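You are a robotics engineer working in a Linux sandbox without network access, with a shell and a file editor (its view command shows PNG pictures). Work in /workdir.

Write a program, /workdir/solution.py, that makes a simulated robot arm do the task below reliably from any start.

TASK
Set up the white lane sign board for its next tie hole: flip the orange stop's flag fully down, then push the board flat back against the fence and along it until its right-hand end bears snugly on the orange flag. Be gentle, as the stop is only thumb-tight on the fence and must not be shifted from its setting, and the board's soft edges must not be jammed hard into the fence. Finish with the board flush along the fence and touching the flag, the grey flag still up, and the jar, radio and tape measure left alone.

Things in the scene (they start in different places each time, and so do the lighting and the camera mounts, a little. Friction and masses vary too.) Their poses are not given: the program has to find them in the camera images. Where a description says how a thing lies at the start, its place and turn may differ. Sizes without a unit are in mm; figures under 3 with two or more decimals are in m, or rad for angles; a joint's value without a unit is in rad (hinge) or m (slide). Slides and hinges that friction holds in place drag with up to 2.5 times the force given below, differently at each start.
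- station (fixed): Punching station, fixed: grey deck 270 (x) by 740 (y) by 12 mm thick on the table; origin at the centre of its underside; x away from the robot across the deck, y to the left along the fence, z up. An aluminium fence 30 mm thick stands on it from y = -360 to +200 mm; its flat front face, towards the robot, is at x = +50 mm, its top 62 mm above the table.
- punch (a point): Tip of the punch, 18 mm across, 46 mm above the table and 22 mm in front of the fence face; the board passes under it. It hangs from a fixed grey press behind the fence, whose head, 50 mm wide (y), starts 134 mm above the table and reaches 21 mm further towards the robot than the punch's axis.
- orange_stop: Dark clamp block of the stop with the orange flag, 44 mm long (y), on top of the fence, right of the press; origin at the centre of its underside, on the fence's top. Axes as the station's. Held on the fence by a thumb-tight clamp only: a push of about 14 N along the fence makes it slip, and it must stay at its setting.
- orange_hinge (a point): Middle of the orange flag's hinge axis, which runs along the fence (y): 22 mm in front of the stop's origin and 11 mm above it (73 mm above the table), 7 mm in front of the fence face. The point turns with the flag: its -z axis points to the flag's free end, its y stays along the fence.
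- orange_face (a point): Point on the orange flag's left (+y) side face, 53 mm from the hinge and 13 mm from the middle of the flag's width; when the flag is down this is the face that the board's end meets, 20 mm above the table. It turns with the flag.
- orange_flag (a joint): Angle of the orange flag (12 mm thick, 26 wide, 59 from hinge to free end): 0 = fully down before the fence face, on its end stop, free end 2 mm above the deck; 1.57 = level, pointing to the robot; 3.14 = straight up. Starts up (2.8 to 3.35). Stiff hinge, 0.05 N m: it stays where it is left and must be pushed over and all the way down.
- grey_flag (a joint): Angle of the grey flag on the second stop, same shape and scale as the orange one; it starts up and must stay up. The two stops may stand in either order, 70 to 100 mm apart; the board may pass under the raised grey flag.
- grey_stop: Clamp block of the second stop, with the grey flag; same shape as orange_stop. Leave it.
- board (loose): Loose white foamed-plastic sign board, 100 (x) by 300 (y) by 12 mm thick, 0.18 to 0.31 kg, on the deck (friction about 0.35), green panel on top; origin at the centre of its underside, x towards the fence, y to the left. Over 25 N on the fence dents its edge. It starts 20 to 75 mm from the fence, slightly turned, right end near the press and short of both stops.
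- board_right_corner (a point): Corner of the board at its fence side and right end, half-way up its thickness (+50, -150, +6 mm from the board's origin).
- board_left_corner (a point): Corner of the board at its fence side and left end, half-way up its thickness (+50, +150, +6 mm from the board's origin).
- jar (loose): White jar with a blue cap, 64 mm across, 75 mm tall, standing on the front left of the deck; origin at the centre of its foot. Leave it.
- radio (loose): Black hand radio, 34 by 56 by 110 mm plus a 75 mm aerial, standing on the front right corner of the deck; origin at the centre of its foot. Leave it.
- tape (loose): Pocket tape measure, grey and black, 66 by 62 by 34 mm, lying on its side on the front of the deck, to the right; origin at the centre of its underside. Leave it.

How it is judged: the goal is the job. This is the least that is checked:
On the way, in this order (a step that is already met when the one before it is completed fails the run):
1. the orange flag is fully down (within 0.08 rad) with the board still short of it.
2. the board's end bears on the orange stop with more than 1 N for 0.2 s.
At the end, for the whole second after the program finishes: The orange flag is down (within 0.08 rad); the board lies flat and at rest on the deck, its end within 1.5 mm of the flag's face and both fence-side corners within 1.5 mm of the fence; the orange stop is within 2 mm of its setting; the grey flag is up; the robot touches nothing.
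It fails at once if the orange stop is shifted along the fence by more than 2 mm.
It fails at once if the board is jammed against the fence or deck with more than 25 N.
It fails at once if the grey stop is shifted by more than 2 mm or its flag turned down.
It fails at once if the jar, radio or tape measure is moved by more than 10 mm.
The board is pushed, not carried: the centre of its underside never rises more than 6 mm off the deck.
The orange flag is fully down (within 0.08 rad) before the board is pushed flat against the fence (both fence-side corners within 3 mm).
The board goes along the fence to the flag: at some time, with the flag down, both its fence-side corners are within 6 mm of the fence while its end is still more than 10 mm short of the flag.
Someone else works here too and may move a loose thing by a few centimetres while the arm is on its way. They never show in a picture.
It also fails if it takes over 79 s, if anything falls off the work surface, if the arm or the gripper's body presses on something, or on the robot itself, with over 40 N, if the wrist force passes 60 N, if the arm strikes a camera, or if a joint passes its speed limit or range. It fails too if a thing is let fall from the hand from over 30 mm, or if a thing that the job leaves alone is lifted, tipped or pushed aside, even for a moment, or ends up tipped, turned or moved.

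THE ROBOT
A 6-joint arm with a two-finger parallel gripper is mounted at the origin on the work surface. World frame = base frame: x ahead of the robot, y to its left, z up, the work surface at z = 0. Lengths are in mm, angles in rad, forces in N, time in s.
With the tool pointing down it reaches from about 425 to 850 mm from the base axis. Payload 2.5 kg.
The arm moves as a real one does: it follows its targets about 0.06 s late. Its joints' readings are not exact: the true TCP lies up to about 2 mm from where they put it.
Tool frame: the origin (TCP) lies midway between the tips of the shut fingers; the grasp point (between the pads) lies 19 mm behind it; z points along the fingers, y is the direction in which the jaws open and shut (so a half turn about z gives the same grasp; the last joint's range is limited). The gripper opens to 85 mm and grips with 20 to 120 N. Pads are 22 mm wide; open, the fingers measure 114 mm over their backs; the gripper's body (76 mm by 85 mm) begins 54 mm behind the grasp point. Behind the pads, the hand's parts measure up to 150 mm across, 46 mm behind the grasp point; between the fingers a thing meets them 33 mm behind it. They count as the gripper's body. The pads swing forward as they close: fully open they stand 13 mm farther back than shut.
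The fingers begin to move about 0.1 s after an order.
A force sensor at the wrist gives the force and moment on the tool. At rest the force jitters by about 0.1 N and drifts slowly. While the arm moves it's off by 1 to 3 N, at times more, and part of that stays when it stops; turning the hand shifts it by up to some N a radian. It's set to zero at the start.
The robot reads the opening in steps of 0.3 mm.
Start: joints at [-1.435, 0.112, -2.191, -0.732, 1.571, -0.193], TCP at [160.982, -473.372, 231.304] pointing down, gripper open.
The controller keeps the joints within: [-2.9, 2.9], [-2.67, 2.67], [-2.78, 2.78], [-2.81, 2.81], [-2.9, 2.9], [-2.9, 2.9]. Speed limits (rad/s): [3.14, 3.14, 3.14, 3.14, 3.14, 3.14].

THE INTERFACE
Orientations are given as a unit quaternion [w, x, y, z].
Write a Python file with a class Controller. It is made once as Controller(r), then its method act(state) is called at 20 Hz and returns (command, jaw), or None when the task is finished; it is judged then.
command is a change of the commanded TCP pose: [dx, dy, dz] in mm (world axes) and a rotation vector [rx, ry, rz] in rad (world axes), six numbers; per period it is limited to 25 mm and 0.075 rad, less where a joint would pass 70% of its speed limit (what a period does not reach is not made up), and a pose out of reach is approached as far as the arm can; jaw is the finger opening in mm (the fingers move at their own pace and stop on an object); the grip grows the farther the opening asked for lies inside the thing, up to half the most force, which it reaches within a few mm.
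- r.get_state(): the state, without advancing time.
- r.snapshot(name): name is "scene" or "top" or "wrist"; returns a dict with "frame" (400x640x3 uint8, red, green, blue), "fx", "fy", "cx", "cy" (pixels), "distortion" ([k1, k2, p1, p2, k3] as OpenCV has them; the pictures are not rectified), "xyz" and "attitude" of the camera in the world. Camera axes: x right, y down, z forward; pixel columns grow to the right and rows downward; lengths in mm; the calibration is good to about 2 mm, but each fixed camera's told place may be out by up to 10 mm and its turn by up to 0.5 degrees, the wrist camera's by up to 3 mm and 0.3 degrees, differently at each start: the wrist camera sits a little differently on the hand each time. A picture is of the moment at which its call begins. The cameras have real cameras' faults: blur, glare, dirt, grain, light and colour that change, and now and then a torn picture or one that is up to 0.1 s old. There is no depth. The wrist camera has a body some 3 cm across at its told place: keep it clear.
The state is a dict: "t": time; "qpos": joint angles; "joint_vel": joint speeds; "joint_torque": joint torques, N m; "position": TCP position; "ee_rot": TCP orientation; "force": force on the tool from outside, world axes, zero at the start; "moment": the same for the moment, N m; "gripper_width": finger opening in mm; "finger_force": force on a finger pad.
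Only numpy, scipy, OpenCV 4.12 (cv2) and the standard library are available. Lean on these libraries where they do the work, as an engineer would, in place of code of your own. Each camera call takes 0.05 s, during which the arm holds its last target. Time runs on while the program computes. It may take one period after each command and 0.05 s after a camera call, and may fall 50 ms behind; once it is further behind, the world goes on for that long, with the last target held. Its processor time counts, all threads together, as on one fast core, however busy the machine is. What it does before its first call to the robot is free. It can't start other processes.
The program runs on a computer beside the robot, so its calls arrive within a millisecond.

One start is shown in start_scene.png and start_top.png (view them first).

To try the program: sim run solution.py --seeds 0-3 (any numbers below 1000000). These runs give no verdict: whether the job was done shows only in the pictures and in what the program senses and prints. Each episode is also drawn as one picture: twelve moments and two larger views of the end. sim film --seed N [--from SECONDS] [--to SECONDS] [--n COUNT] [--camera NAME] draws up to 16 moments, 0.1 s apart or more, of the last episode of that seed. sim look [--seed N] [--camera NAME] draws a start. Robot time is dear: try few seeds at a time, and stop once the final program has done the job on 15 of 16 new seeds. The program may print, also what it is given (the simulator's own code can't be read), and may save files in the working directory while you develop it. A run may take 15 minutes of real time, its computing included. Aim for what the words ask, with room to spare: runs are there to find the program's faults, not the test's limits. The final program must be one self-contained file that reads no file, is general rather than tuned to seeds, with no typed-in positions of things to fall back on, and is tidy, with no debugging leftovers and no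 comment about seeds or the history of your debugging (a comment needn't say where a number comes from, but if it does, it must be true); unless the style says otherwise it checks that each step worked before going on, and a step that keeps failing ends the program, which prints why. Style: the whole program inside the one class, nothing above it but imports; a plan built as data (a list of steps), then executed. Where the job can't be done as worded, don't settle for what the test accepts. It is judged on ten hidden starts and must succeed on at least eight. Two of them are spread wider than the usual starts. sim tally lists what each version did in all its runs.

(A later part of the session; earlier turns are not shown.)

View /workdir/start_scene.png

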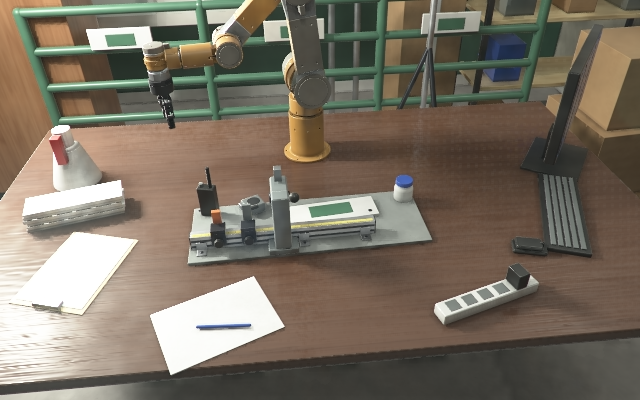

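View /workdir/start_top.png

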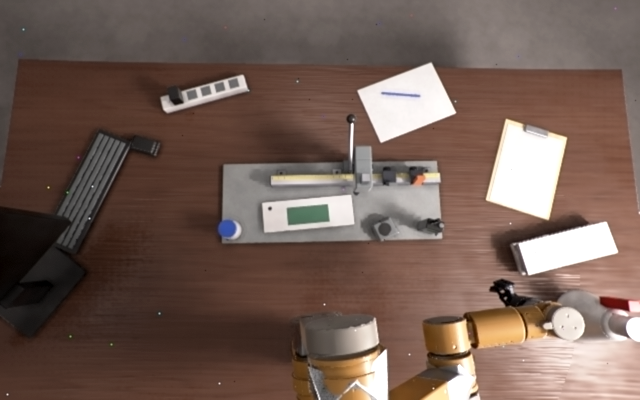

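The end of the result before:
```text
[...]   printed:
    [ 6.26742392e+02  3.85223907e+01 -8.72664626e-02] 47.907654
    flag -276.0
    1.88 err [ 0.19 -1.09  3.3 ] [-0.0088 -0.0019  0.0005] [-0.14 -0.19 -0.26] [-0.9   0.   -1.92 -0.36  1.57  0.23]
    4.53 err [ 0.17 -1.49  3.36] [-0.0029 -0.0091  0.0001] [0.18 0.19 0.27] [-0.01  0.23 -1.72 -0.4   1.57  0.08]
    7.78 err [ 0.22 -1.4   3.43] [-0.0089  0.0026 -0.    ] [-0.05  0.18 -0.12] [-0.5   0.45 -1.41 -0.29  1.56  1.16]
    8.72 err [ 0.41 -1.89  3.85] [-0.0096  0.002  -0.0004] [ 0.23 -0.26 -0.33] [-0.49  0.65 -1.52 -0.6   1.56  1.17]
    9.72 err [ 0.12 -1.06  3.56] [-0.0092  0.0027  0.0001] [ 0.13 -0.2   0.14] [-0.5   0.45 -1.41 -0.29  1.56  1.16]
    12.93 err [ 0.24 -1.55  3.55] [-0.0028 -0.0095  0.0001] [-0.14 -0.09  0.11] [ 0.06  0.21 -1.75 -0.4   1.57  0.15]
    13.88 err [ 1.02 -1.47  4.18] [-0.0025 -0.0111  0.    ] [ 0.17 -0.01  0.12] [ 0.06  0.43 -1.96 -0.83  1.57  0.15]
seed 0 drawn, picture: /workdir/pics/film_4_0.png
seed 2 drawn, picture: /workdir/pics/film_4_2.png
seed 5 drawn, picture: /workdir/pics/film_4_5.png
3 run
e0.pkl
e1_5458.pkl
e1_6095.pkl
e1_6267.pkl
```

```bash
cd /workdir; python3 -c "
from u import *
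import glob
rows=[]
for f in sorted(glob.glob('d/e1_*')):
    d=pickle.load(open(f,'rb')); rows.append(np.hstack([d[k]['frame'][...,::-1] for k in 'ACD']))
cv2.imwrite('m.png',np.vstack(rows))
d=pickle.load(open('d/e1_5458.pkl','rb'))
cv2.imwrite('m2.png',np.vstack([cv2.resize(d['C']['frame'][...,::-1],None,fx=2,fy=2,interpolation=2),cv2.resize(d['Cs']['frame'][60:260,150:470,::-1],None,fx=4,fy=4,interpolation=2)]))
"
```

View /workdir/m.png

View /workdir/m2.png

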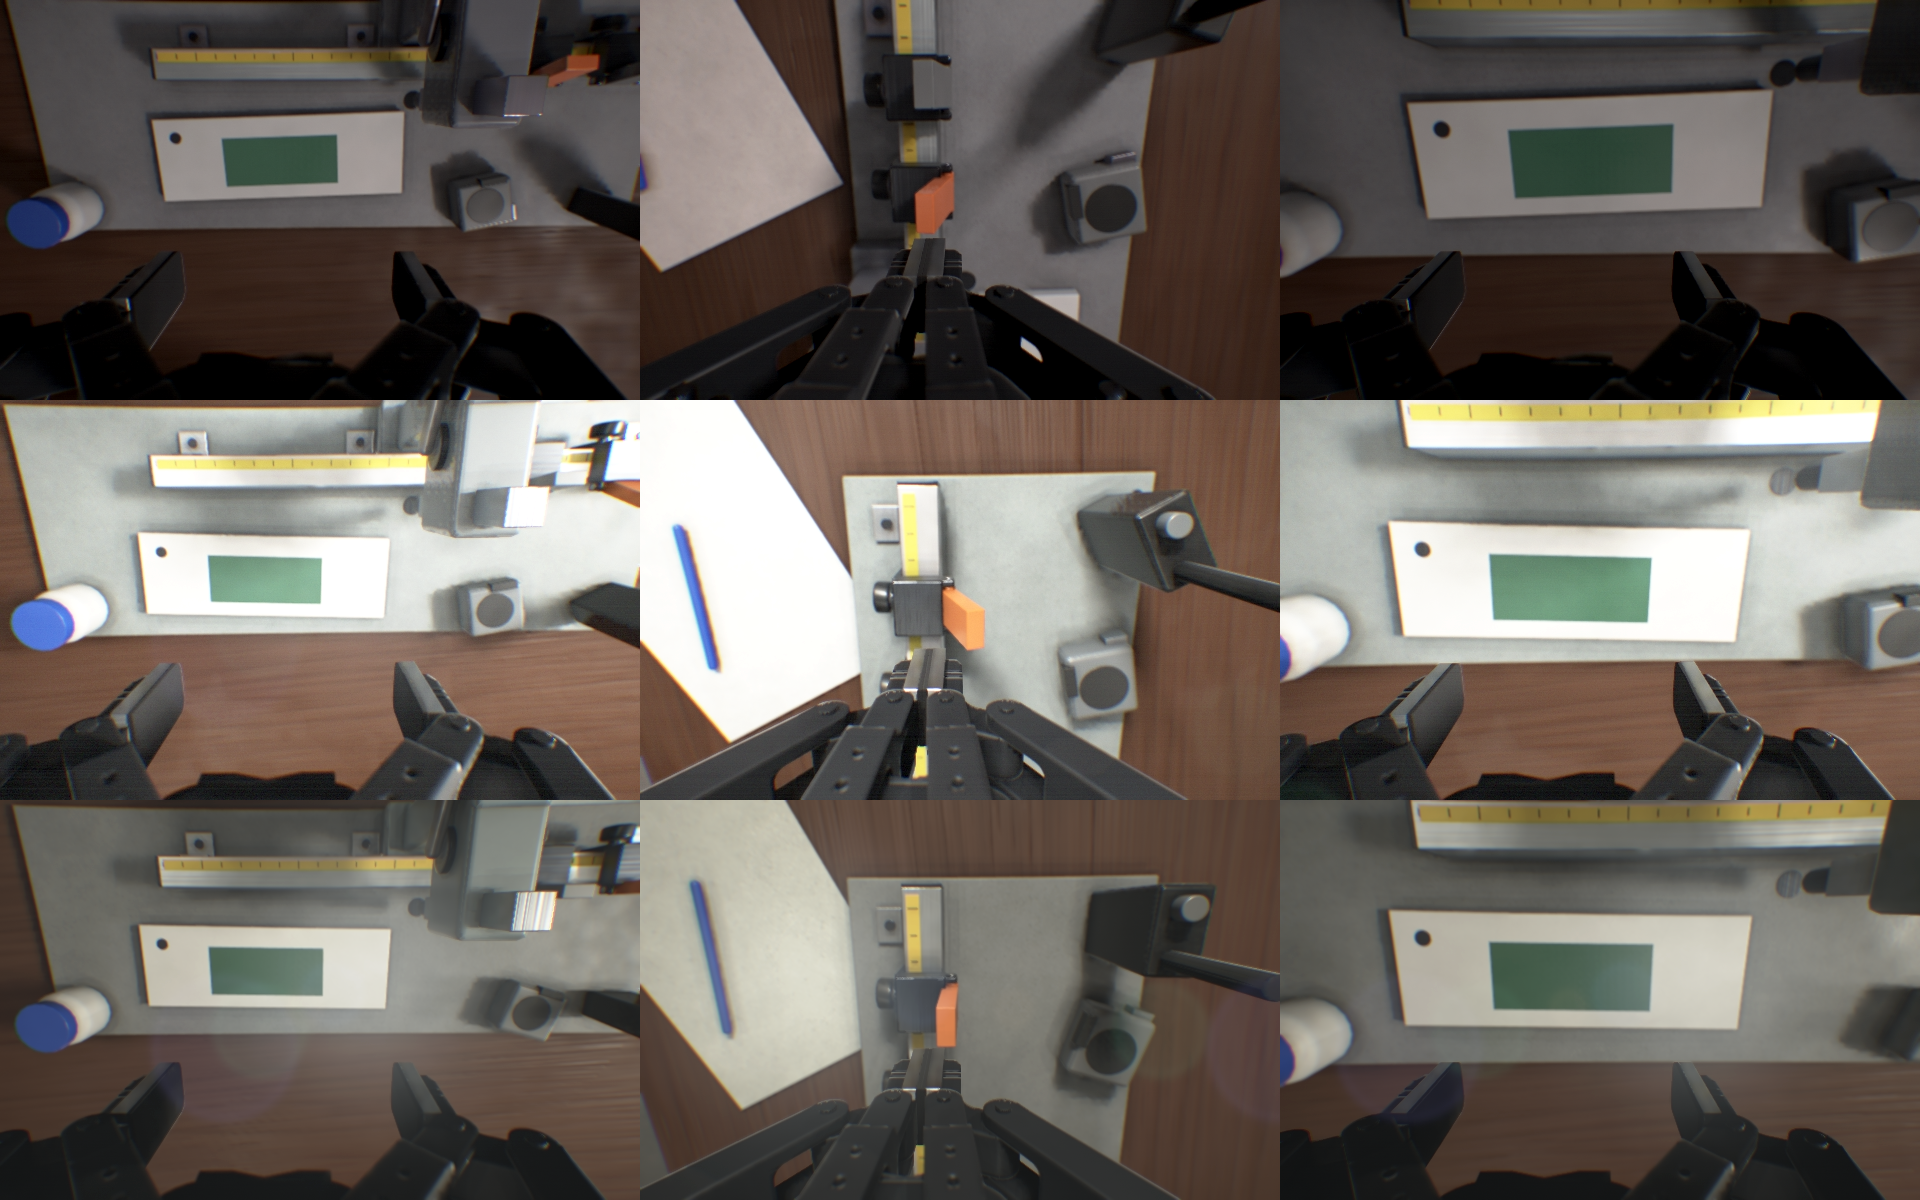

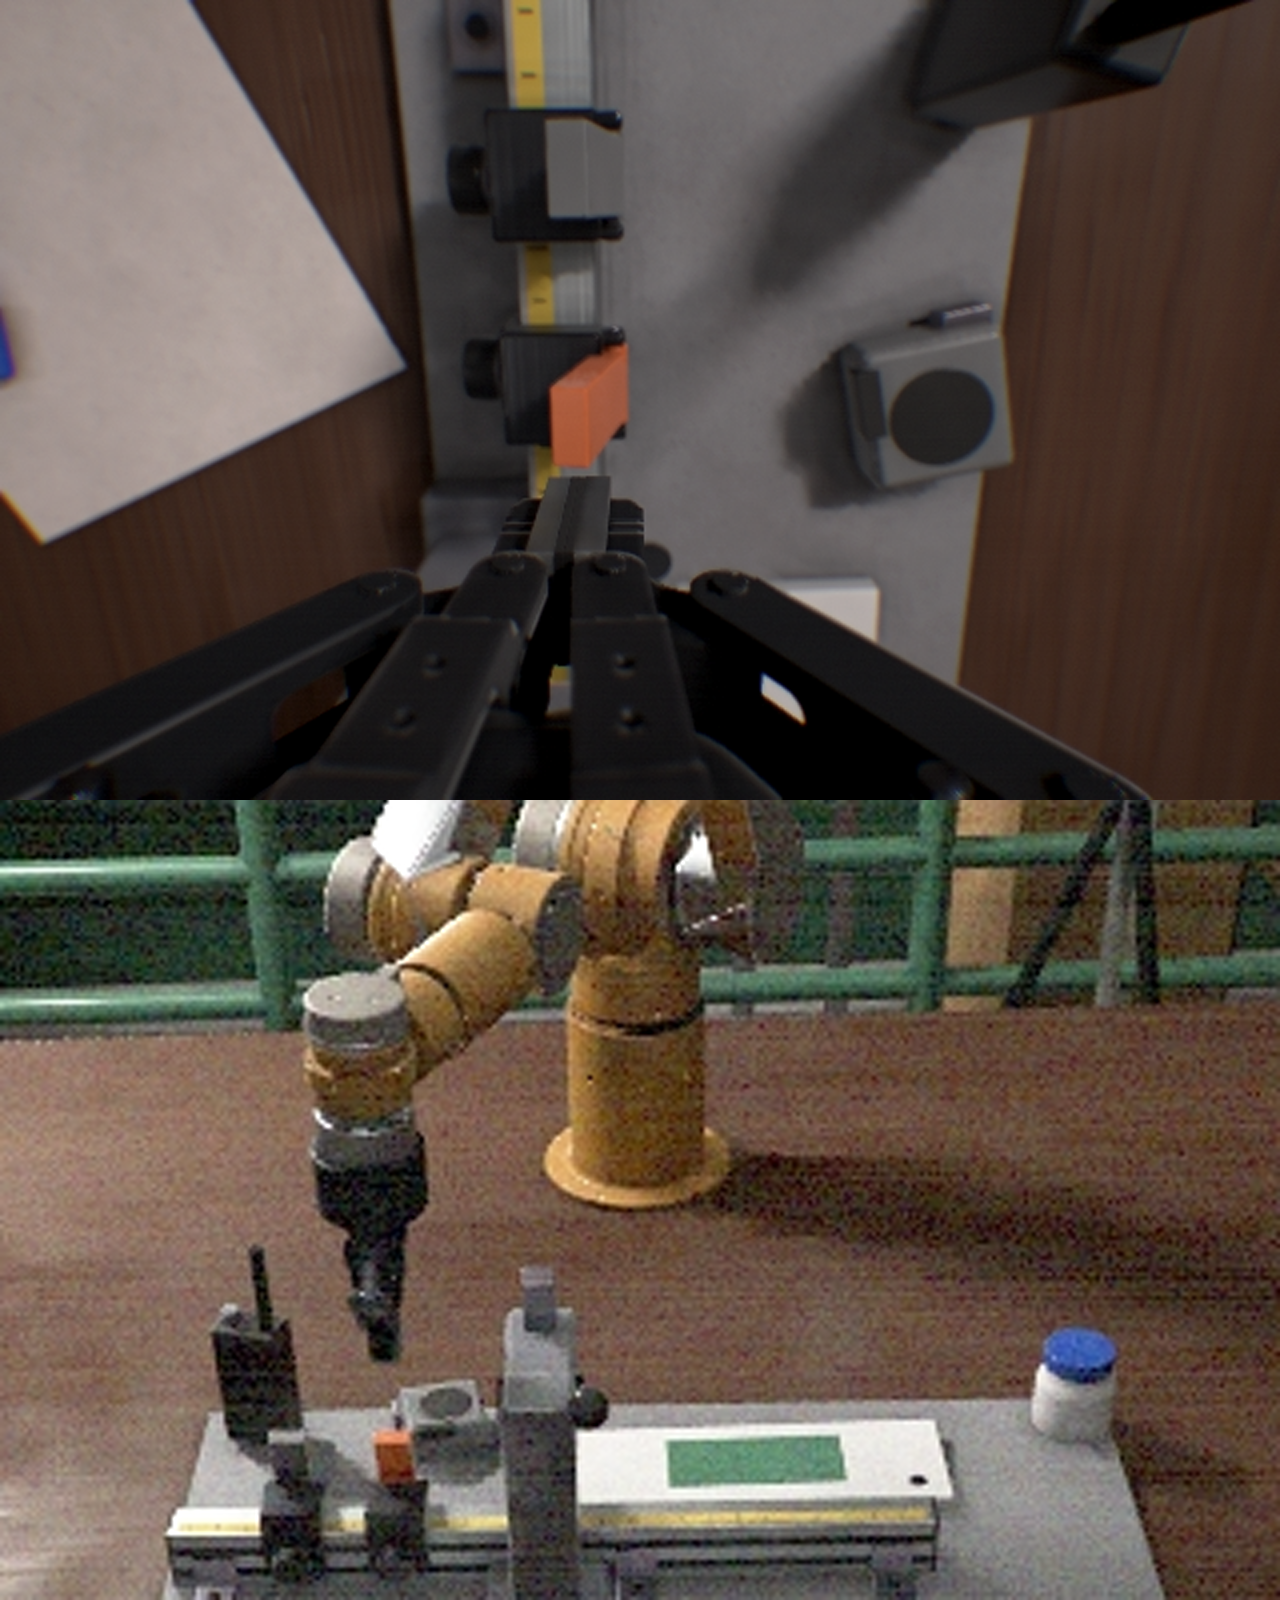

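```bash
cd /workdir; python3 -c "
from u import *
import glob
rows=[]
for f in sorted(glob.glob('d/e1_*')):
    d=pickle.load(open(f,'rb')); S=d['S']
    rows.append(np.hstack([ortho(d['C'],62,0,120,-380,-140,.3,S,10),ortho(d['A'],62,0,120,-60,240,.3,S,10)]))
    for k,ys in (('C',(-350,-325)),('B',(-350,-325)),('A',(140,180)),('D',(140,180))):
        im=ortho(d[k],62,30,100,ys[0],ys[1],.5,S,0).astype(float).mean(1); x=np.arange(100,30,-.5)
        Y=2*im[:,1]-im[:,0]-im[:,2]; Y-=np.median(Y); m=x[Y>Y.max()/2]; g=np.gradient(im.mean(1))
        print(f,k,'strip',m.min(),m.max(),'edges',[(x[i],round(g[i],1)) for i in range(1,len(x)-1) if abs(g[i])>max(abs(g[i-1]),abs(g[i+1]),.15*abs(g).max())])
    im=ortho(d['D'],24,-160,60,-150,300,.5,S,0).astype(float)
    for m in ((im[...,1]-im[...,2])>0.5*np.percentile(im[...,1]-im[...,2],96), im[...,2]>(np.percentile(im[...,2],88)+np.percentile(im[...,2],55))/2):
        cs=cv2.findContours(cv2.morphologyEx(m.astype('u1'),cv2.MORPH_OPEN,np.ones((9,9))),0,1)[0]; r=cv2.minAreaRect(max(cs,key=cv2.contourArea)); print(np.array(r[0])/2,np.array(r[1])/2,r[2])
cv2.imwrite('m.png',np.vstack(rows))
"
```

View /workdir/m.png

```text
d/e1_5458.pkl C strip 70.5 79.0 edges [(np.float64(79.0), np.float64(0.0)), (np.float64(75.5), np.float64(0.0)), (np.float64(72.5), np.float64(0.1)), (np.float64(66.0), np.float64(0.1)), (np.float64(60.5), np.float64(0.1)), (np.float64(57.5), np.float64(0.1)), (np.float64(56.0), np.float64(-0.0)), (np.float64(55.0), np.float64(0.0)), (np.float64(53.5), np.float64(-0.3)), (np.float64(50.5), np.float64(0.1)), (np.float64(47.0), np.float64(0.0)), (np.float64(43.0), np.float64(0.0))]
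d/e1_5458.pkl B strip 69.5 78.5 edges [(np.float64(82.0), np.float64(13.8)), (np.float64(69.0), np.float64(-4.4)), (np.float64(60.0), np.float64(2.6)), (np.float64(54.5), np.float64(3.9)), (np.float64(52.5), np.float64(-16.4)), (np.float64(48.5), np.float64(4.8))]
d/e1_5458.pkl A strip 68.0 77.0 edges [(np.float64(96.0), np.float64(-2.0)), (np.float64(81.5), np.float64(11.1)), (np.float64(76.5), np.float64(-1.8)), (np.float64(69.0), np.float64(-2.7)), (np.float64(52.0), np.float64(-7.7)), (np.float64(49.0), np.float64(1.8))]
d/e1_5458.pkl D strip 69.0 75.0 edges [(np.float64(75.0), np.float64(40.2)), (np.float64(52.5), np.float64(-6.4))]
[220.50384521  99.35700989] [ 59.21224976 140.42832947] 87.95458984375
[220.82913208  95.91064453] [100.20384216 300.57339478] 88.00357055664062
d/e1_6095.pkl C strip 69.0 78.0 edges [(np.float64(94.5), np.float64(-3.9)), (np.float64(83.0), np.float64(-5.4)), (np.float64(81.0), np.float64(18.3)), (np.float64(78.0), np.float64(-5.9)), (np.float64(68.5), np.float64(4.6)), (np.float64(52.0), np.float64(-26.0)), (np.float64(45.5), np.float64(7.7))]
d/e1_6095.pkl B strip 69.0 77.5 edges [(np.float64(81.0), np.float64(12.1)), (np.float64(77.5), np.float64(-4.1)), (np.float64(68.5), np.float64(4.2)), (np.float64(52.0), np.float64(-20.9)), (np.float64(49.5), np.float64(-6.3)), (np.float64(42.5), np.float64(7.7)), (np.float64(36.5), np.float64(3.2))]
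d/e1_6095.pkl A strip 62.0 71.0 edges [(np.float64(97.0), np.float64(6.3)), (np.float64(90.5), np.float64(-5.1)), (np.float64(77.0), np.float64(-6.9)), (np.float64(75.0), np.float64(23.4)), (np.float64(71.0), np.float64(-7.1)), (np.float64(62.0), np.float64(9.4)), (np.float64(44.5), np.float64(-24.8))]
d/e1_6095.pkl D strip 63.5 72.5 edges [(np.float64(75.5), np.float64(104.3)), (np.float64(46.5), np.float64(-29.1))]
[201.16699219 123.48366547] [141.65905762  59.6159935 ] 1.123302698135376
[201.77786255 119.52410889] [304.04968262 101.8875351 ] 1.0809242725372314
d/e1_6267.pkl C strip 66.0 75.0 edges [(np.float64(92.5), np.float64(-3.2)), (np.float64(80.0), np.float64(-5.6)), (np.float64(78.0), np.float64(12.6)), (np.float64(76.5), np.float64(7.9)), (np.float64(66.0), np.float64(-6.0)), (np.float64(49.5), np.float64(-14.7)), (np.float64(47.0), np.float64(7.9))]
d/e1_6267.pkl B strip 65.0 74.0 edges [(np.float64(92.0), np.float64(-3.9)), (np.float64(84.0), np.float64(2.9)), (np.float64(79.5), np.float64(-4.1)), (np.float64(77.0), np.float64(12.6)), (np.float64(65.0), np.float64(-6.3)), (np.float64(48.5), np.float64(-15.2)), (np.float64(44.0), np.float64(8.2))]
d/e1_6267.pkl A strip 60.0 69.5 edges [(np.float64(96.5), np.float64(5.6)), (np.float64(90.0), np.float64(-2.4)), (np.float64(74.0), np.float64(14.0)), (np.float64(71.0), np.float64(-6.0)), (np.float64(60.5), np.float64(8.2)), (np.float64(55.5), np.float64(-2.4)), (np.float64(44.5), np.float64(-14.3))]
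d/e1_6267.pkl D strip 61.5 71.0 edges [(np.float64(75.5), np.float64(49.9)), (np.float64(72.0), np.float64(-7.7)), (np.float64(62.0), np.float64(10.2)), (np.float64(45.5), np.float64(-17.0))]
[202.06083679 112.67640686] [142.03645325  60.16464996] 0.654780387878418
[203.32685852 109.0618515 ] [301.85757446 101.1596756 ] 0.7742201685905457
```

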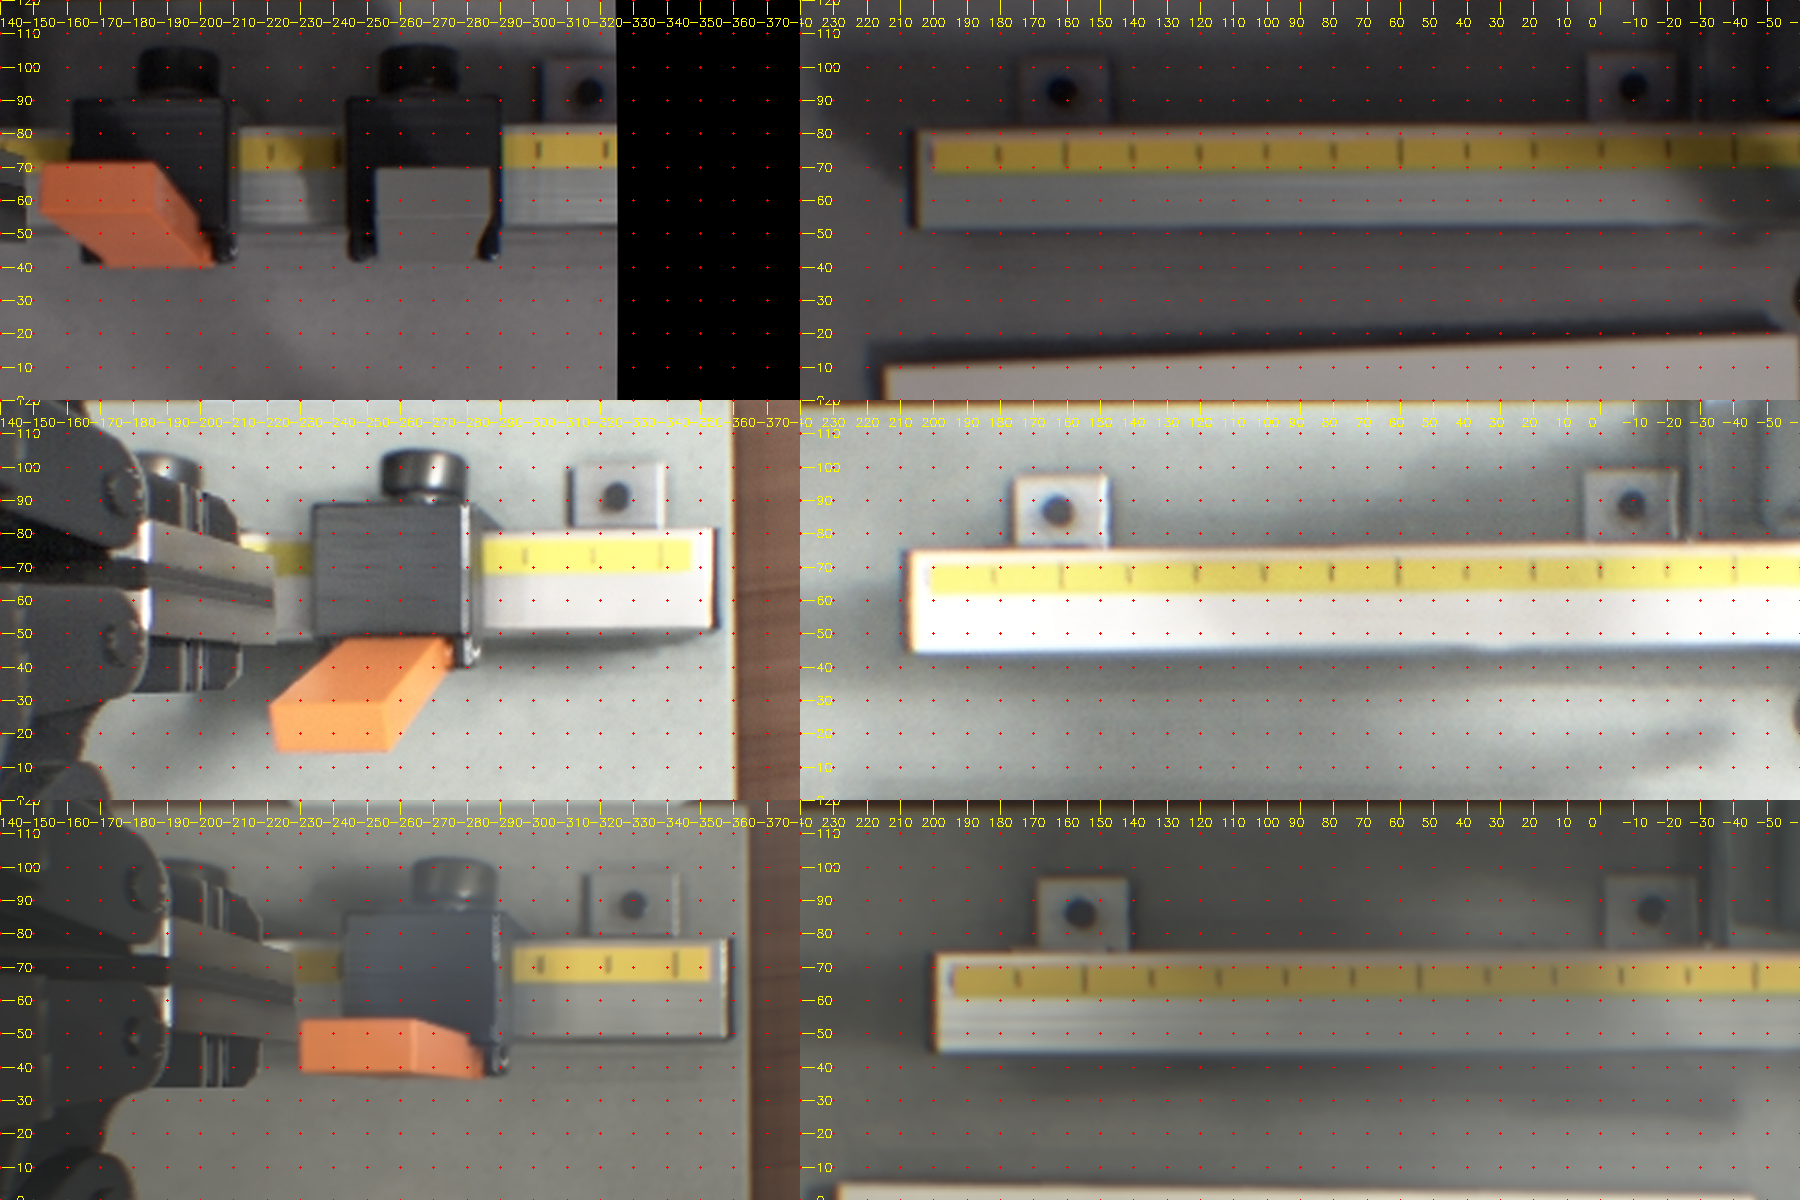

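```bash
cd /workdir; cat > solution.py <<'E'
import itertools

import cv2
import numpy as np
from scipy.optimize import least_squares
from scipy.spatial.transform import Rotation
from scipy.stats import siegelslopes


class Controller:
    """Flips the orange flag down, then pushes the board to the fence and along it to the flag.

    Places are in the station's frame (x towards the fence, y to the left, z up) unless they are
    called world. Units: mm, rad, N, s. Whatever moves the arm is a generator of commands, and a
    step that fails raises RuntimeError with the reason.
    """

    # Station. A rectangle is (centre x, half x, half y, +1 if lighter than its surround, else -1).
    DECK_Z = 12.0
    DECK_RECTANGLES = [(0.0, 135.0, 370.0, 1)]
    FENCE_X, FENCE_Z, FENCE_Y = 50.0, 62.0, (-360.0, 200.0)
    SCALE_X, SCALE_WIDTH = 72.0, 10.0           # yellow scale on top of the fence
    HINGE_X, HINGE_Z = 43.0, 73.0
    FLAG_HALF_THICK, FLAG_HALF_WIDE, FLAG_REACH = 6.0, 13.0, (-5.0, 59.0)

    # Board: its outline and its green panel.
    BOARD_Z, BOARD_HALF_X, BOARD_HALF_Y = 24.0, 50.0, 150.0
    BOARD_RECTANGLES = [(0.0, 50.0, 150.0, 1), (-4.0, 30.0, 70.0, -1)]

    # Hand.
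    OPEN, SHUT = 85.0, 0.0
    PAD_HALF_WIDE, PAD_THICK, OPEN_SETBACK = 11.0, 8.0, 13.0
    FLIP_YAW = -np.pi / 2                       # jaws across the fence, camera away from the press
    FLIP_LEAN = np.radians(25)                  # keeps the idle finger above the stop's clamp
    PRESS_CLEAR_Y = 0.0                         # left of this the low wrist camera misses the press

    # Heights of the TCP (travel, view) and of the fingertips (hover, push).
    TRAVEL_Z, VIEW_Z, HOVER_Z, PUSH_Z = 290.0, 200.0, 55.0, 16.0

    # Motion and touch.
    PERIOD = 0.05
    FAST, CAREFUL, PUSHING, CREEP, TURNING = 350.0, 70.0, 50.0, 3.0, 1.1
    BUMP_FORCE, FLAG_FORCE, FENCE_FORCE, STOP_FORCE = 10.0, 8.0, 7.0, 4.0
    TOUCH_WINDOW = 8.0                          # a hard contact is sought this far around its expected place

    # Checks.
    FLAG_DOWN, FLUSH = 0.06, 1.5
    TRIES, TIME_LIMIT = 3, 76.0

    def __init__(self, r):
        self.robot = r
        self.state = r.get_state()
        self.jaw = self.OPEN
        self._adopt_measured_pose()
        self.station = None                     # world x, y, yaw
        self.hinge = None                       # world position of the orange flag's hinge
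        self.flag_angle = None
        self.board = None                       # x, y, yaw
        self.plan = [
            # name, action, step to resume at after a failure
            ("find station", self._find_station, "find station"),
            ("find flag", self._find_flag, "find flag"),
            ("flip flag", self._flip_flag, "find flag"),
            ("check flag", self._check_flag, "find flag"),
            ("find board", self._find_board, "find board"),
            ("push to fence", self._push_to_fence, "find board"),
            ("check at fence", self._check_at_fence, "find board"),
            ("slide to flag", self._slide_to_flag, "find board"),
            ("check at flag", self._check_at_flag, "find board"),
        ]
        self.commands = self._execute()

    def act(self, state):
        self.state = state
        if state["t"] > self.TIME_LIMIT:
            print("stopped: out of time")
            return None
        return next(self.commands, None)

    def _execute(self):
        names = [name for name, _, _ in self.plan]
        failures = dict.fromkeys(names, 0)
        index = 0
        while index < len(self.plan):
            name, action, resume = self.plan[index]
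            try:
                yield from action()
                index += 1
            except RuntimeError as reason:
                failures[name] += 1
                print(f"step '{name}' failed: {reason}")
                yield from self._rise(self.VIEW_Z)
                if failures[name] == self.TRIES:
                    print(f"stopped: step '{name}' failed {self.TRIES} times")
                    return
                index = names.index(resume)
        print("done: flag down, board flush with the fence and on the flag")

    # ------------------------------------------------------------------ steps

    def _find_station(self):
        yield from self._wait(0.1)
        self.station = yield from self._measure("top", self._see_deck, (3.0, 3.0, 0.01))
        flag_y, = yield from self._measure("top", self._spot_flag, (5.0,))
        self.hinge = self._to_world([self.HINGE_X, flag_y, self.HINGE_Z])

    def _find_flag(self):
        yield from self._look_at_flag()

    def _flip_flag(self):
        """Wipes the flag round its hinge with the robot-side finger of the open hand.

        The rest of the hand then stays over the fence, away from the radio and the tape measure.
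        """
        start = self.flag_angle + 0.4
        above, attitude = self._flip_pose(start)
        above[2] = self.VIEW_Z - 30.0
        yield from self._move(above, attitude, self.FAST)
        yield from self._settle()
        yield from self._move(*self._flip_pose(start), self.CAREFUL, guarded=True)
        end = self.TOUCH_WINDOW / 30.0
        angles = start + (end - start) * self._ramp(0.6 + 1.1 * abs(start - end))
        yield from self._follow([self._flip_pose(angle) for angle in angles], guarded=True)
        home, attitude = self._flip_pose(0.0)
        yield from self._touch(home, [1.0, 0.0, 0.0], self.FLAG_FORCE, "flag's end stop")

    def _check_flag(self):
        yield from self._look_at_flag()
        if abs(self.flag_angle) > self.FLAG_DOWN:
            raise RuntimeError(f"the flag stands at {self.flag_angle:.2f} rad")

    def _find_board(self):
        if self.board is None:
            yield from self._rise(self.TRAVEL_Z)
            yield from self._move([-42.0, 70.0, self.TRAVEL_Z], self._attitude(), self.FAST)
        yield from self._look_at_board()

    def _push_to_fence(self):
        """Pushes the long edge with both open fingers, which squares the board to the fence."""
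        x, y, yaw = self.board
        if not self._near_fence() and self._gap_to_flag() < 12.0:
            raise RuntimeError("the board is not short of the flag")
        push_y = max(y, self.PRESS_CLEAR_Y)
        span = self.OPEN / 2 + 2 * self.PAD_THICK
        edge = min(x - self.BOARD_HALF_X / np.cos(yaw) - (push_y + side - y) * np.tan(yaw)
                   for side in (-span, span))
        z = self.PUSH_Z - self.OPEN_SETBACK
        yield from self._land([edge - self.PAD_HALF_WIDE - 12.0, push_y, z], self.OPEN)
        flush = np.array([self.FENCE_X - 2 * self.BOARD_HALF_X - self.PAD_HALF_WIDE, push_y, z])
        yield from self._move(flush - [self.TOUCH_WINDOW, 0, 0], self._attitude(), self.PUSHING, guarded=True)
        yield from self._touch(flush, [1.0, 0.0, 0.0], self.FENCE_FORCE, "fence")

    def _check_at_fence(self):
        yield from self._look_at_board()
        if max(self._gaps_to_fence()) > self.FLUSH:
            raise RuntimeError(f"the corners are {self._gaps_to_fence().round(1)} mm off the fence")

    def _slide_to_flag(self):
        """Pushes the left end with the shut fingers.

        Pushing on the robot's side of the middle turns the leading corner into the fence. Once the
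        trailing corner has the fence behind it, the fingers drift inwards and their friction holds
        that corner to the fence too.
        """
        x, z, drift = self.FENCE_X - self.BOARD_HALF_X - 22.0, self.PUSH_Z, 3.0
        start_y = self.board[1] + self.BOARD_HALF_Y + self.PAD_THICK
        end_y = start_y - self._gap_to_flag()
        yield from self._land([x, max(start_y, end_y) + 14.0, z], self.SHUT)
        slow_y = end_y + self.TOUCH_WINDOW
        stations = np.array([slow_y, min(start_y, self.FENCE_Y[1])])
        here = self._here()
        ys = here[1] + (slow_y - here[1]) * self._ramp(1.3 * abs(slow_y - here[1]) / self.PUSHING)
        xs = x + drift * np.clip((stations[1] - ys) / max(stations[1] - slow_y, 30.0), 0.0, 1.0)
        yield from self._follow([([px, py, z], self._attitude()) for px, py in zip(xs, ys)], guarded=True)
        yield from self._touch([xs[-1], end_y, z], [0.0, -1.0, 0.0], self.STOP_FORCE, "flag")

    def _check_at_flag(self):
        yield from self._check_at_fence()
        if abs(self._gap_to_flag()) > self.TOUCH_WINDOW:
            raise RuntimeError(f"the board's end is {self._gap_to_flag():.1f} mm from the flag")

    # ------------------------------------------------------------------ parts of steps

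    def _look_at_flag(self):
        view = np.array([45.0, self._flag_y() + 5.0, self.VIEW_Z])
        attitude = self._attitude(self.FLIP_YAW)
        if abs(self._here()[1] - view[1]) > 30.0 or self._here()[0] < -100.0:
            yield from self._move([view[0], view[1], self.TRAVEL_Z], attitude, self.FAST)
        yield from self._rise(self.VIEW_Z - 70.0)
        yield from self._move(view, attitude, self.FAST)
        yield from self._settle()
        self.station = yield from self._measure("wrist", self._see_fence, (1.5, 1.5, 0.006))
        flag_y, self.flag_angle = yield from self._measure("wrist", self._see_flag, (1.0, 0.04))
        self.hinge = self._to_world([self.HINGE_X, flag_y, self.HINGE_Z])

    def _look_at_board(self):
        y = 70.0 if self.board is None else max(self._here()[1], self.PRESS_CLEAR_Y + 30.0)
        yield from self._rise(self.HOVER_Z)
        self.jaw = self.OPEN
        yield from self._move([-42.0, y, self.VIEW_Z], self._attitude(), self.FAST)
        yield from self._settle()
        self.station = yield from self._measure("wrist", self._see_fence, (0.7, 1.0, 0.003))
        self.board = yield from self._measure("wrist", self._see_board, (0.7, 1.0, 0.004))

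    def _land(self, place, jaw):
        """Lowers the fingers beside the board, after a last look to see that it has not been moved."""
        self.jaw = jaw
        hover = np.add(place, [0.0, 0.0, self.HOVER_Z - self.PUSH_Z])
        yield from self._move(hover + [0.0, 0.0, 45.0], self._attitude(), self.FAST)
        yield from self._move(hover, self._attitude(), 2 * self.CAREFUL)
        yield from self._settle()
        board = yield from self._measure("wrist", self._see_board, (1.0, 1.5, 0.01))
        if np.any(np.abs(board - self.board) > (5.0, 5.0, 0.03)):
            raise RuntimeError("the board has been moved")
        yield from self._move(place, self._attitude(), self.CAREFUL, guarded=True)

    def _flip_pose(self, angle):
        """TCP place and attitude that put the working fingertip on the flag's back at this angle."""
        tip = self.PAD_THICK / 2
        radius = np.interp(angle, [0.0, np.pi], [29.0, 44.0])
        lean = np.interp(angle, [1.2, 2.6], [self.FLIP_LEAN, 0.0])
        attitude = self._attitude(self.FLIP_YAW, lean)
        contact = self._on_flag(self._flag_y(), angle, [[radius, self.FLAG_HALF_THICK + tip + 1.0, 0.0]])[0]
        return contact - attitude.apply([0.0, self.OPEN / 2 + tip, -self.OPEN_SETBACK - tip]), attitude

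    def _on_flag(self, y, angle, points):
        """Places of points given as (towards the free end, out of the flag's back, along the hinge)."""
        s, c = np.sin(angle), np.cos(angle)
        return np.dot(points, [[-s, 0, -c], [-c, 0, s], [0, 1, 0]]) + [self.HINGE_X, y, self.HINGE_Z]

    def _flag_y(self):
        return self._to_station(self.hinge)[1]

    def _gaps_to_fence(self):
        x, _, yaw = self.board
        ends = np.array([-1.0, 1.0]) * self.BOARD_HALF_Y
        return self.FENCE_X - (x + self.BOARD_HALF_X * np.cos(yaw) - ends * np.sin(yaw))

    def _near_fence(self):
        return max(self._gaps_to_fence()) < 6.0

    def _gap_to_flag(self):
        return self.board[1] - self.BOARD_HALF_Y - self._flag_y() - self.FLAG_HALF_WIDE

    # ------------------------------------------------------------------ frames

    def _heading(self):
        return Rotation.from_euler("z", self.station[2])

    def _to_world(self, points):
        return self._placed(self.station, points)

    def _to_station(self, point):
        return self._heading().inv().apply(point - np.append(self.station[:2], 0.0))

    def _here(self):
        return self._to_station(self.target)

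    @staticmethod
    def _placed(pose, points):
        """Points of a body that lies at pose (x, y, yaw), in the frame that the pose is given in."""
        return np.dot(points, Rotation.from_euler("z", pose[2]).as_matrix().T) + [pose[0], pose[1], 0.0]

    @staticmethod
    def _attitude(yaw=0.0, lean=0.0):
        """Tool pointing down, turned by yaw, its top leaning towards the robot."""
        return Rotation.from_euler("xzy", [np.pi, yaw, -lean])

    # ------------------------------------------------------------------ motion

    def _adopt_measured_pose(self):
        self.target = np.array(self.state["position"], float)
        self.target_attitude = Rotation.from_quat(self.state["ee_rot"], scalar_first=True)

    def _wait(self, seconds):
        """Holds still and returns the mean force over the second half of the time."""
        forces = []
        for _ in range(round(seconds / self.PERIOD)):
            yield np.zeros(6), self.jaw
            forces.append(self.state["force"])
        return np.mean(forces[len(forces) // 2:], axis=0)

    def _settle(self):
        yield from self._wait(0.3)
        self._adopt_measured_pose()

    def _ramp(self, seconds):
        """Share of the way covered after each period, starting and ending at rest."""
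        count = max(int(np.ceil(seconds / self.PERIOD)), 5)
        share = np.arange(1, count + 1) / count
        return share * share * (3 - 2 * share)

    def _command(self, position, attitude):
        """The command that takes the target to this world pose."""
        change = np.r_[position - self.target, (attitude * self.target_attitude.inv()).as_rotvec()]
        self.target, self.target_attitude = position, attitude
        return change, self.jaw

    def _follow(self, poses, guarded=False):
        """Goes through one pose a period. If guarded, backs off and fails on an unexpected force."""
        unloaded = np.array(self.state["force"])
        for index, (place, attitude) in enumerate(poses):
            yield self._command(self._to_world(place), self._heading() * attitude)
            load = np.linalg.norm(self.state["force"] - unloaded)
            if guarded and load > self.BUMP_FORCE:
                yield from self._follow(poses[max(index - 8, 0):index][::-2])
                raise RuntimeError(f"bumped into something with {load:.0f} N")

    def _move(self, place, attitude, speed, guarded=False):
        """Straight move; speed is the peak speed."""
        start, start_attitude = self._here(), self._heading().inv() * self.target_attitude
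        way, turn = place - start, (attitude * start_attitude.inv()).as_rotvec()
        seconds = 1.5 * max(np.linalg.norm(way) / speed, np.linalg.norm(turn) / self.TURNING)
        yield from self._follow([(start + share * way, Rotation.from_rotvec(share * turn) * start_attitude)
                                 for share in self._ramp(seconds)], guarded)

    def _shift(self, way, speed):
        yield from self._move(self._here() + way, self._heading().inv() * self.target_attitude, speed)

    def _rise(self, height):
        if self.target[2] < height - 5.0:
            yield from self._shift([0.0, 0.0, height - self.target[2]], self.FAST / 2)

    def _touch(self, expected, direction, force, what):
        """Creeps on until something resists with this force, bears on it a moment and backs off."""
        world_direction = self._heading().apply(direction)
        unloaded = yield from self._wait(0.3)
        load = 0.0
        while load < force and np.dot(self._here() - expected, direction) < self.TOUCH_WINDOW:
            speed = self.CREEP if load < force / 2 else self.CREEP / 3
            yield self._command(self.target + world_direction * speed * self.PERIOD, self.target_attitude)
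            load = np.dot(unloaded - self.state["force"], world_direction)
        held = yield from self._wait(0.5)
        yield from self._shift(np.multiply(direction, -9.0), self.CAREFUL / 2)
        if np.dot(unloaded - held, world_direction) < force / 2:
            raise RuntimeError(f"did not feel the {what}")

    # ------------------------------------------------------------------ vision

    def _measure(self, camera, see, tolerance):
        """Takes pictures until two readings agree and returns their mean."""
        readings = []
        for _ in range(6):
            reading = see(self.robot.snapshot(camera))
            yield from self._wait(self.PERIOD)
            if reading is None:
                continue
            for earlier in readings:
                if np.all(np.abs(reading - earlier) < tolerance):
                    return (reading + earlier) / 2
            readings.append(reading)
        raise RuntimeError(f"no steady reading from the {camera} camera")

    @staticmethod
    def _project(shot, world):
        """Pixel (column, row) of each world point."""
        attitude = Rotation.from_quat(shot["attitude"], scalar_first=True)
        rays = np.dot(world - shot["xyz"], attitude.as_matrix())
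        flat = rays[..., :2] / np.maximum(rays[..., 2:], 1.0)
        k1, k2, _, _, k3 = shot["distortion"]
        r2 = np.minimum(np.sum(flat * flat, axis=-1, keepdims=True), 2.0)
        flat = flat * (1 + r2 * (k1 + r2 * (k2 + r2 * k3)))
        return flat * [shot["fx"], shot["fy"]] + [shot["cx"], shot["cy"]]

    def _sample(self, shot, image, world):
        """Image values at a grid of world points, NaN where the picture ends."""
        pixels = self._project(shot, world).astype(np.float32)
        return cv2.remap(image.astype(np.float32), pixels, None, cv2.INTER_LINEAR, borderValue=np.nan)

    @staticmethod
    def _grid(xs, ys, z):
        return np.stack(np.broadcast_arrays(xs[:, None], ys[None, :], z), axis=-1)

    @staticmethod
    def _colours(shot):
        return cv2.split(cv2.GaussianBlur(shot["frame"].astype(np.float32), (0, 0), 0.8))

    @staticmethod
    def _outline(rectangles, spacing):
        """Points along the rectangles' sides, and normals that point to the lighter side."""
        points, normals = [], []
        for (centre, half_x, half_y, polarity), side in itertools.product(rectangles, (-1, 1)):
            for y in np.arange(spacing - half_y, half_y - spacing / 2, spacing):
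                points.append((centre + side * half_x, y, 0.0))
                normals.append((-side * polarity, 0.0, 0.0))
            for x in np.arange(spacing - half_x, half_x - spacing / 2, spacing):
                points.append((centre + x, side * half_y, 0.0))
                normals.append((0.0, -side * polarity, 0.0))
        return np.array(points), np.array(normals)

    def _find_outline(self, shot, rectangles, z, frame, x_range, y_range, cell):
        """Pose (x, y, yaw) in the given frame of a flat outline at height z, or None."""
        grey = np.mean(self._colours(shot), axis=0)
        points, normals = self._outline(rectangles, cell)

        # Search: correlate the outline's normals with the edges of the picture laid flat.
        xs, ys = np.arange(*x_range, cell), np.arange(*y_range, cell)
        flat = np.log(self._sample(shot, grey, self._placed(frame, self._grid(xs, ys, z))) + 15.0)
        edges = np.nan_to_num(np.dstack(np.gradient(flat)))
        edges = cv2.GaussianBlur(edges / (np.linalg.norm(edges, axis=2, keepdims=True) + 0.05), (0, 0), 0.8)
        best = -np.inf
        for yaw in np.radians(np.arange(-21.0, 21.1, 1.0)):
            cells = np.rint(self._placed((0, 0, yaw), points)[:, :2] / cell).astype(int)
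            corner = cells.min(axis=0)
            template = np.zeros((*(np.ptp(cells, axis=0) + 1), 2), np.float32)
            template[tuple((cells - corner).T)] = self._placed((0, 0, yaw), normals)[:, :2]
            _, score, _, (column, row) = cv2.minMaxLoc(cv2.matchTemplate(edges, template, cv2.TM_CCORR))
            if score > best:
                best, pose = score, np.array([xs[row - corner[0]], ys[column - corner[1]], yaw])

        # Refine: fit the outline to the strongest edge near each of its points.
        for reach in (2.5 * cell, 1.5 * cell):
            steps = np.linspace(-reach, reach, 41)
            origins, across = self._placed(pose, points + [0, 0, z]), self._placed((0, 0, pose[2]), normals)
            probes = origins[:, None] + steps[:, None] * across[:, None]
            profiles = self._sample(shot, grey, self._placed(frame, probes))
            slopes = np.nan_to_num(np.gradient(profiles, axis=1))
            peaks = np.maximum(slopes - 0.6 * slopes.max(axis=1, keepdims=True), 0.0)
            clear = (profiles[:, -1] > 1.08 * profiles[:, 0] + 2.0) & (peaks.sum(axis=1) > 0)
            if clear.sum() < 30:
                return None
            offsets = peaks[clear] @ steps / peaks[clear].sum(axis=1)
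            found = origins[clear] + offsets[:, None] * across[clear]
            fit = least_squares(lambda p: np.sum((self._placed(p, points[clear]) - found) * across[clear], axis=1),
                                pose, loss="cauchy", f_scale=cell / 3, x_scale=[1.0, 1.0, 0.01])
            pose = fit.x
        long_sides, ends = np.abs(normals[clear][np.abs(fit.fun) < 0.8 * cell]).sum(axis=0)[:2] * cell
        return pose if long_sides > 150.0 and ends > 40.0 else None

    def _see_deck(self, shot):
        return self._find_outline(shot, self.DECK_RECTANGLES, self.DECK_Z, (0, 0, 0), (230, 960), (-620, 620), 4.0)

    def _see_board(self, shot):
        return self._find_outline(shot, self.BOARD_RECTANGLES, self.BOARD_Z, self.station, (-220, 90), (-350, 400), 2.0)

    def _see_fence(self, shot):
        """The station's world pose, corrected across the fence and in yaw from the yellow scale."""
        red, green, blue = self._colours(shot)
        yellow = (np.minimum(red, green) - blue - np.abs(red - green)) / (red + green + blue + 40.0)
        cell = 0.25
        xs, ys = self.SCALE_X + np.arange(-30.0, 30.0, cell), np.arange(*self.FENCE_Y, 2.0)
        flat = self._sample(shot, yellow, self._to_world(self._grid(xs, ys, self.FENCE_Z)))
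        half = round(self.SCALE_WIDTH / 2 / cell)
        kernel = np.r_[-np.ones(half), np.ones(2 * half), -np.ones(half)] / (2 * half)
        ridge = np.nan_to_num(np.apply_along_axis(np.convolve, 0, flat, kernel, "valid"))
        centres = np.convolve(xs, np.abs(kernel) / 2, "valid")[ridge.argmax(axis=0)]
        strength = ridge.max(axis=0)
        clear = strength > max(0.02, 0.4 * np.sort(strength)[-20])
        if clear.sum() < 25:
            return None
        line = siegelslopes(centres[clear], ys[clear])
        clear &= np.abs(np.polyval(line, ys) - centres) < 1.2
        if clear.sum() < 25:
            return None
        slope, intercept = np.polyfit(ys[clear], centres[clear], 1)
        origin = self._to_world([intercept - self.SCALE_X, slope * self.SCALE_X, 0.0])
        return np.array([origin[0], origin[1], self.station[2] - np.arctan(slope)])

    def _orange(self, shot):
        red, green, blue = self._colours(shot)
        return (red - green - np.maximum(blue - green, 0.0)) / (red + green + 20.0)

    def _spot_flag(self, shot):
        """Rough y of the raised flag: the most orange patch along the fence."""
        xs, ys = np.arange(10.0, 70.0, 2.0), np.arange(self.FENCE_Y[0] + 25.0, -100.0, 2.0)
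        flat = self._sample(shot, self._orange(shot), self._to_world(self._grid(xs, ys, self.HINGE_Z + 40.0)))
        orange = cv2.blur(np.nan_to_num(flat), (13, 5)).max(axis=0)
        return ys[[orange.argmax()]] if orange.max() > np.median(orange) + 0.03 else None

    def _see_flag(self, shot):
        """The flag's y and angle, from fitting a box to the extent of its orange silhouette."""
        guess = self._flag_y()
        space = list(itertools.product((-25.0, 70.0), (guess - 35.0, guess + 35.0), (self.DECK_Z, 135.0)))
        region = np.zeros(shot["frame"].shape[:2], np.uint8)
        cv2.fillConvexPoly(region, cv2.convexHull(self._project(shot, self._to_world(space)).astype(np.int32)), 1)
        orange = self._orange(shot)
        background, peak = np.percentile(orange[region > 0], [40.0, 99.0])
        if peak < background + 0.05:
            return None
        mask = region * (orange > background + 0.45 * (peak - background))
        _, labels, stats, _ = cv2.connectedComponentsWithStats(cv2.morphologyEx(mask, cv2.MORPH_OPEN, None))
        if len(stats) < 2:
            return None
        pixels = np.argwhere(labels == 1 + stats[1:, cv2.CC_STAT_AREA].argmax())[:, ::-1]
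        bearings = np.linspace(0.0, 2 * np.pi, 24, endpoint=False)
        directions = np.array([np.cos(bearings), np.sin(bearings)])
        extent = (pixels @ directions).max(axis=0) + 0.5
        box = list(itertools.product(self.FLAG_REACH, (-self.FLAG_HALF_THICK, self.FLAG_HALF_THICK),
                                     (-self.FLAG_HALF_WIDE, self.FLAG_HALF_WIDE)))

        def misfit(flag):
            corners = self._project(shot, self._to_world(self._on_flag(*flag, box)))
            return (corners @ directions).max(axis=0) - extent

        fit = min((least_squares(misfit, [guess, angle], loss="soft_l1", x_scale=[1.0, 0.02])
                   for angle in (0.1, 1.0, 2.0, 3.0)), key=lambda result: result.cost)
        return fit.x if np.median(np.abs(fit.fun)) < 4.0 else None
E
cat > t.py <<'E'
import pickle,glob,time,numpy as np
from solution import Controller
np.set_printoptions(precision=3,suppress=True)
class Rb:
    def get_state(s): return dict(position=np.zeros(3),ee_rot=[1,0,0,0])
def T(f,*a):
    t=time.process_time(); r=f(*a); print('  ',f.__name__,r,round(time.process_time()-t,3)); return r
if __name__=='__main__':
  for f in sorted(glob.glob('d/e1_*')):
    d=pickle.load(open(f,'rb')); c=Controller(Rb()); print(f,d['S'],d['fy'])
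    c.station=T(c._see_deck,d['top']); y=T(c._spot_flag,d['top'])[0]; c.hinge=c._to_world([43,y,73])
    for k in 'BC':
        c.station=T(c._see_fence,d[k]); T(c._see_flag,d[k])
    for k in 'AD':
        c.station=T(c._see_fence,d[k]); T(c._see_board,d[k])
E
python3 t.py
```

```text
d/e1_5458.pkl [545.88  -16.592  -0.052] -186.0
   _see_deck [544.616 -15.425  -0.05 ] 0.162
   _spot_flag [-185.] 0.007
   _see_fence [545.608 -15.864  -0.045] 0.014
   _see_flag [-191.186    3.388] 0.023
   _see_fence [546.334 -15.899  -0.045] 0.021
   _see_flag [-192.363    3.365] 0.021
   _see_fence [547.808 -16.025  -0.044] 0.01
   _see_board [-37.996  79.556   0.028] 0.164
   _see_fence [533.647 -15.043  -0.049] 0.011
   _see_board [-23.226  78.794   0.033] 0.158
d/e1_6095.pkl [609.579   2.294  -0.105] -270.0
   _see_deck [611.083   4.334  -0.104] 0.148
   _spot_flag [-271.] 0.002
   _see_fence [607.74    4.038  -0.095] 0.009
   _see_flag [-265.165    2.856] 0.017
   _see_fence [607.533   3.981  -0.094] 0.009
   _see_flag [-265.576    2.835] 0.019
   _see_fence [605.938   4.188  -0.095] 0.009
   _see_board [-55.926  98.673  -0.037] 0.152
   _see_fence [604.09    4.715  -0.099] 0.009
   _see_board [-53.245  96.938  -0.029] 0.156
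d/e1_6267.pkl [626.742  38.522  -0.087] -276.0
   _see_deck [630.907  40.229  -0.085] 0.148
   _spot_flag [-275.] 0.002
   _see_fence [622.535  40.712  -0.082] 0.01
   _see_flag [-274.48     3.212] 0.017
   _see_fence [623.655  40.665  -0.082] 0.01
   _see_flag [-274.568    3.199] 0.018
   _see_fence [620.759  40.888  -0.082] 0.011
   _see_board [-43.304  95.879  -0.018] 0.158
   _see_fence [620.621  41.134  -0.085] 0.01
   _see_board [-42.497  95.385  -0.015] 0.153
```

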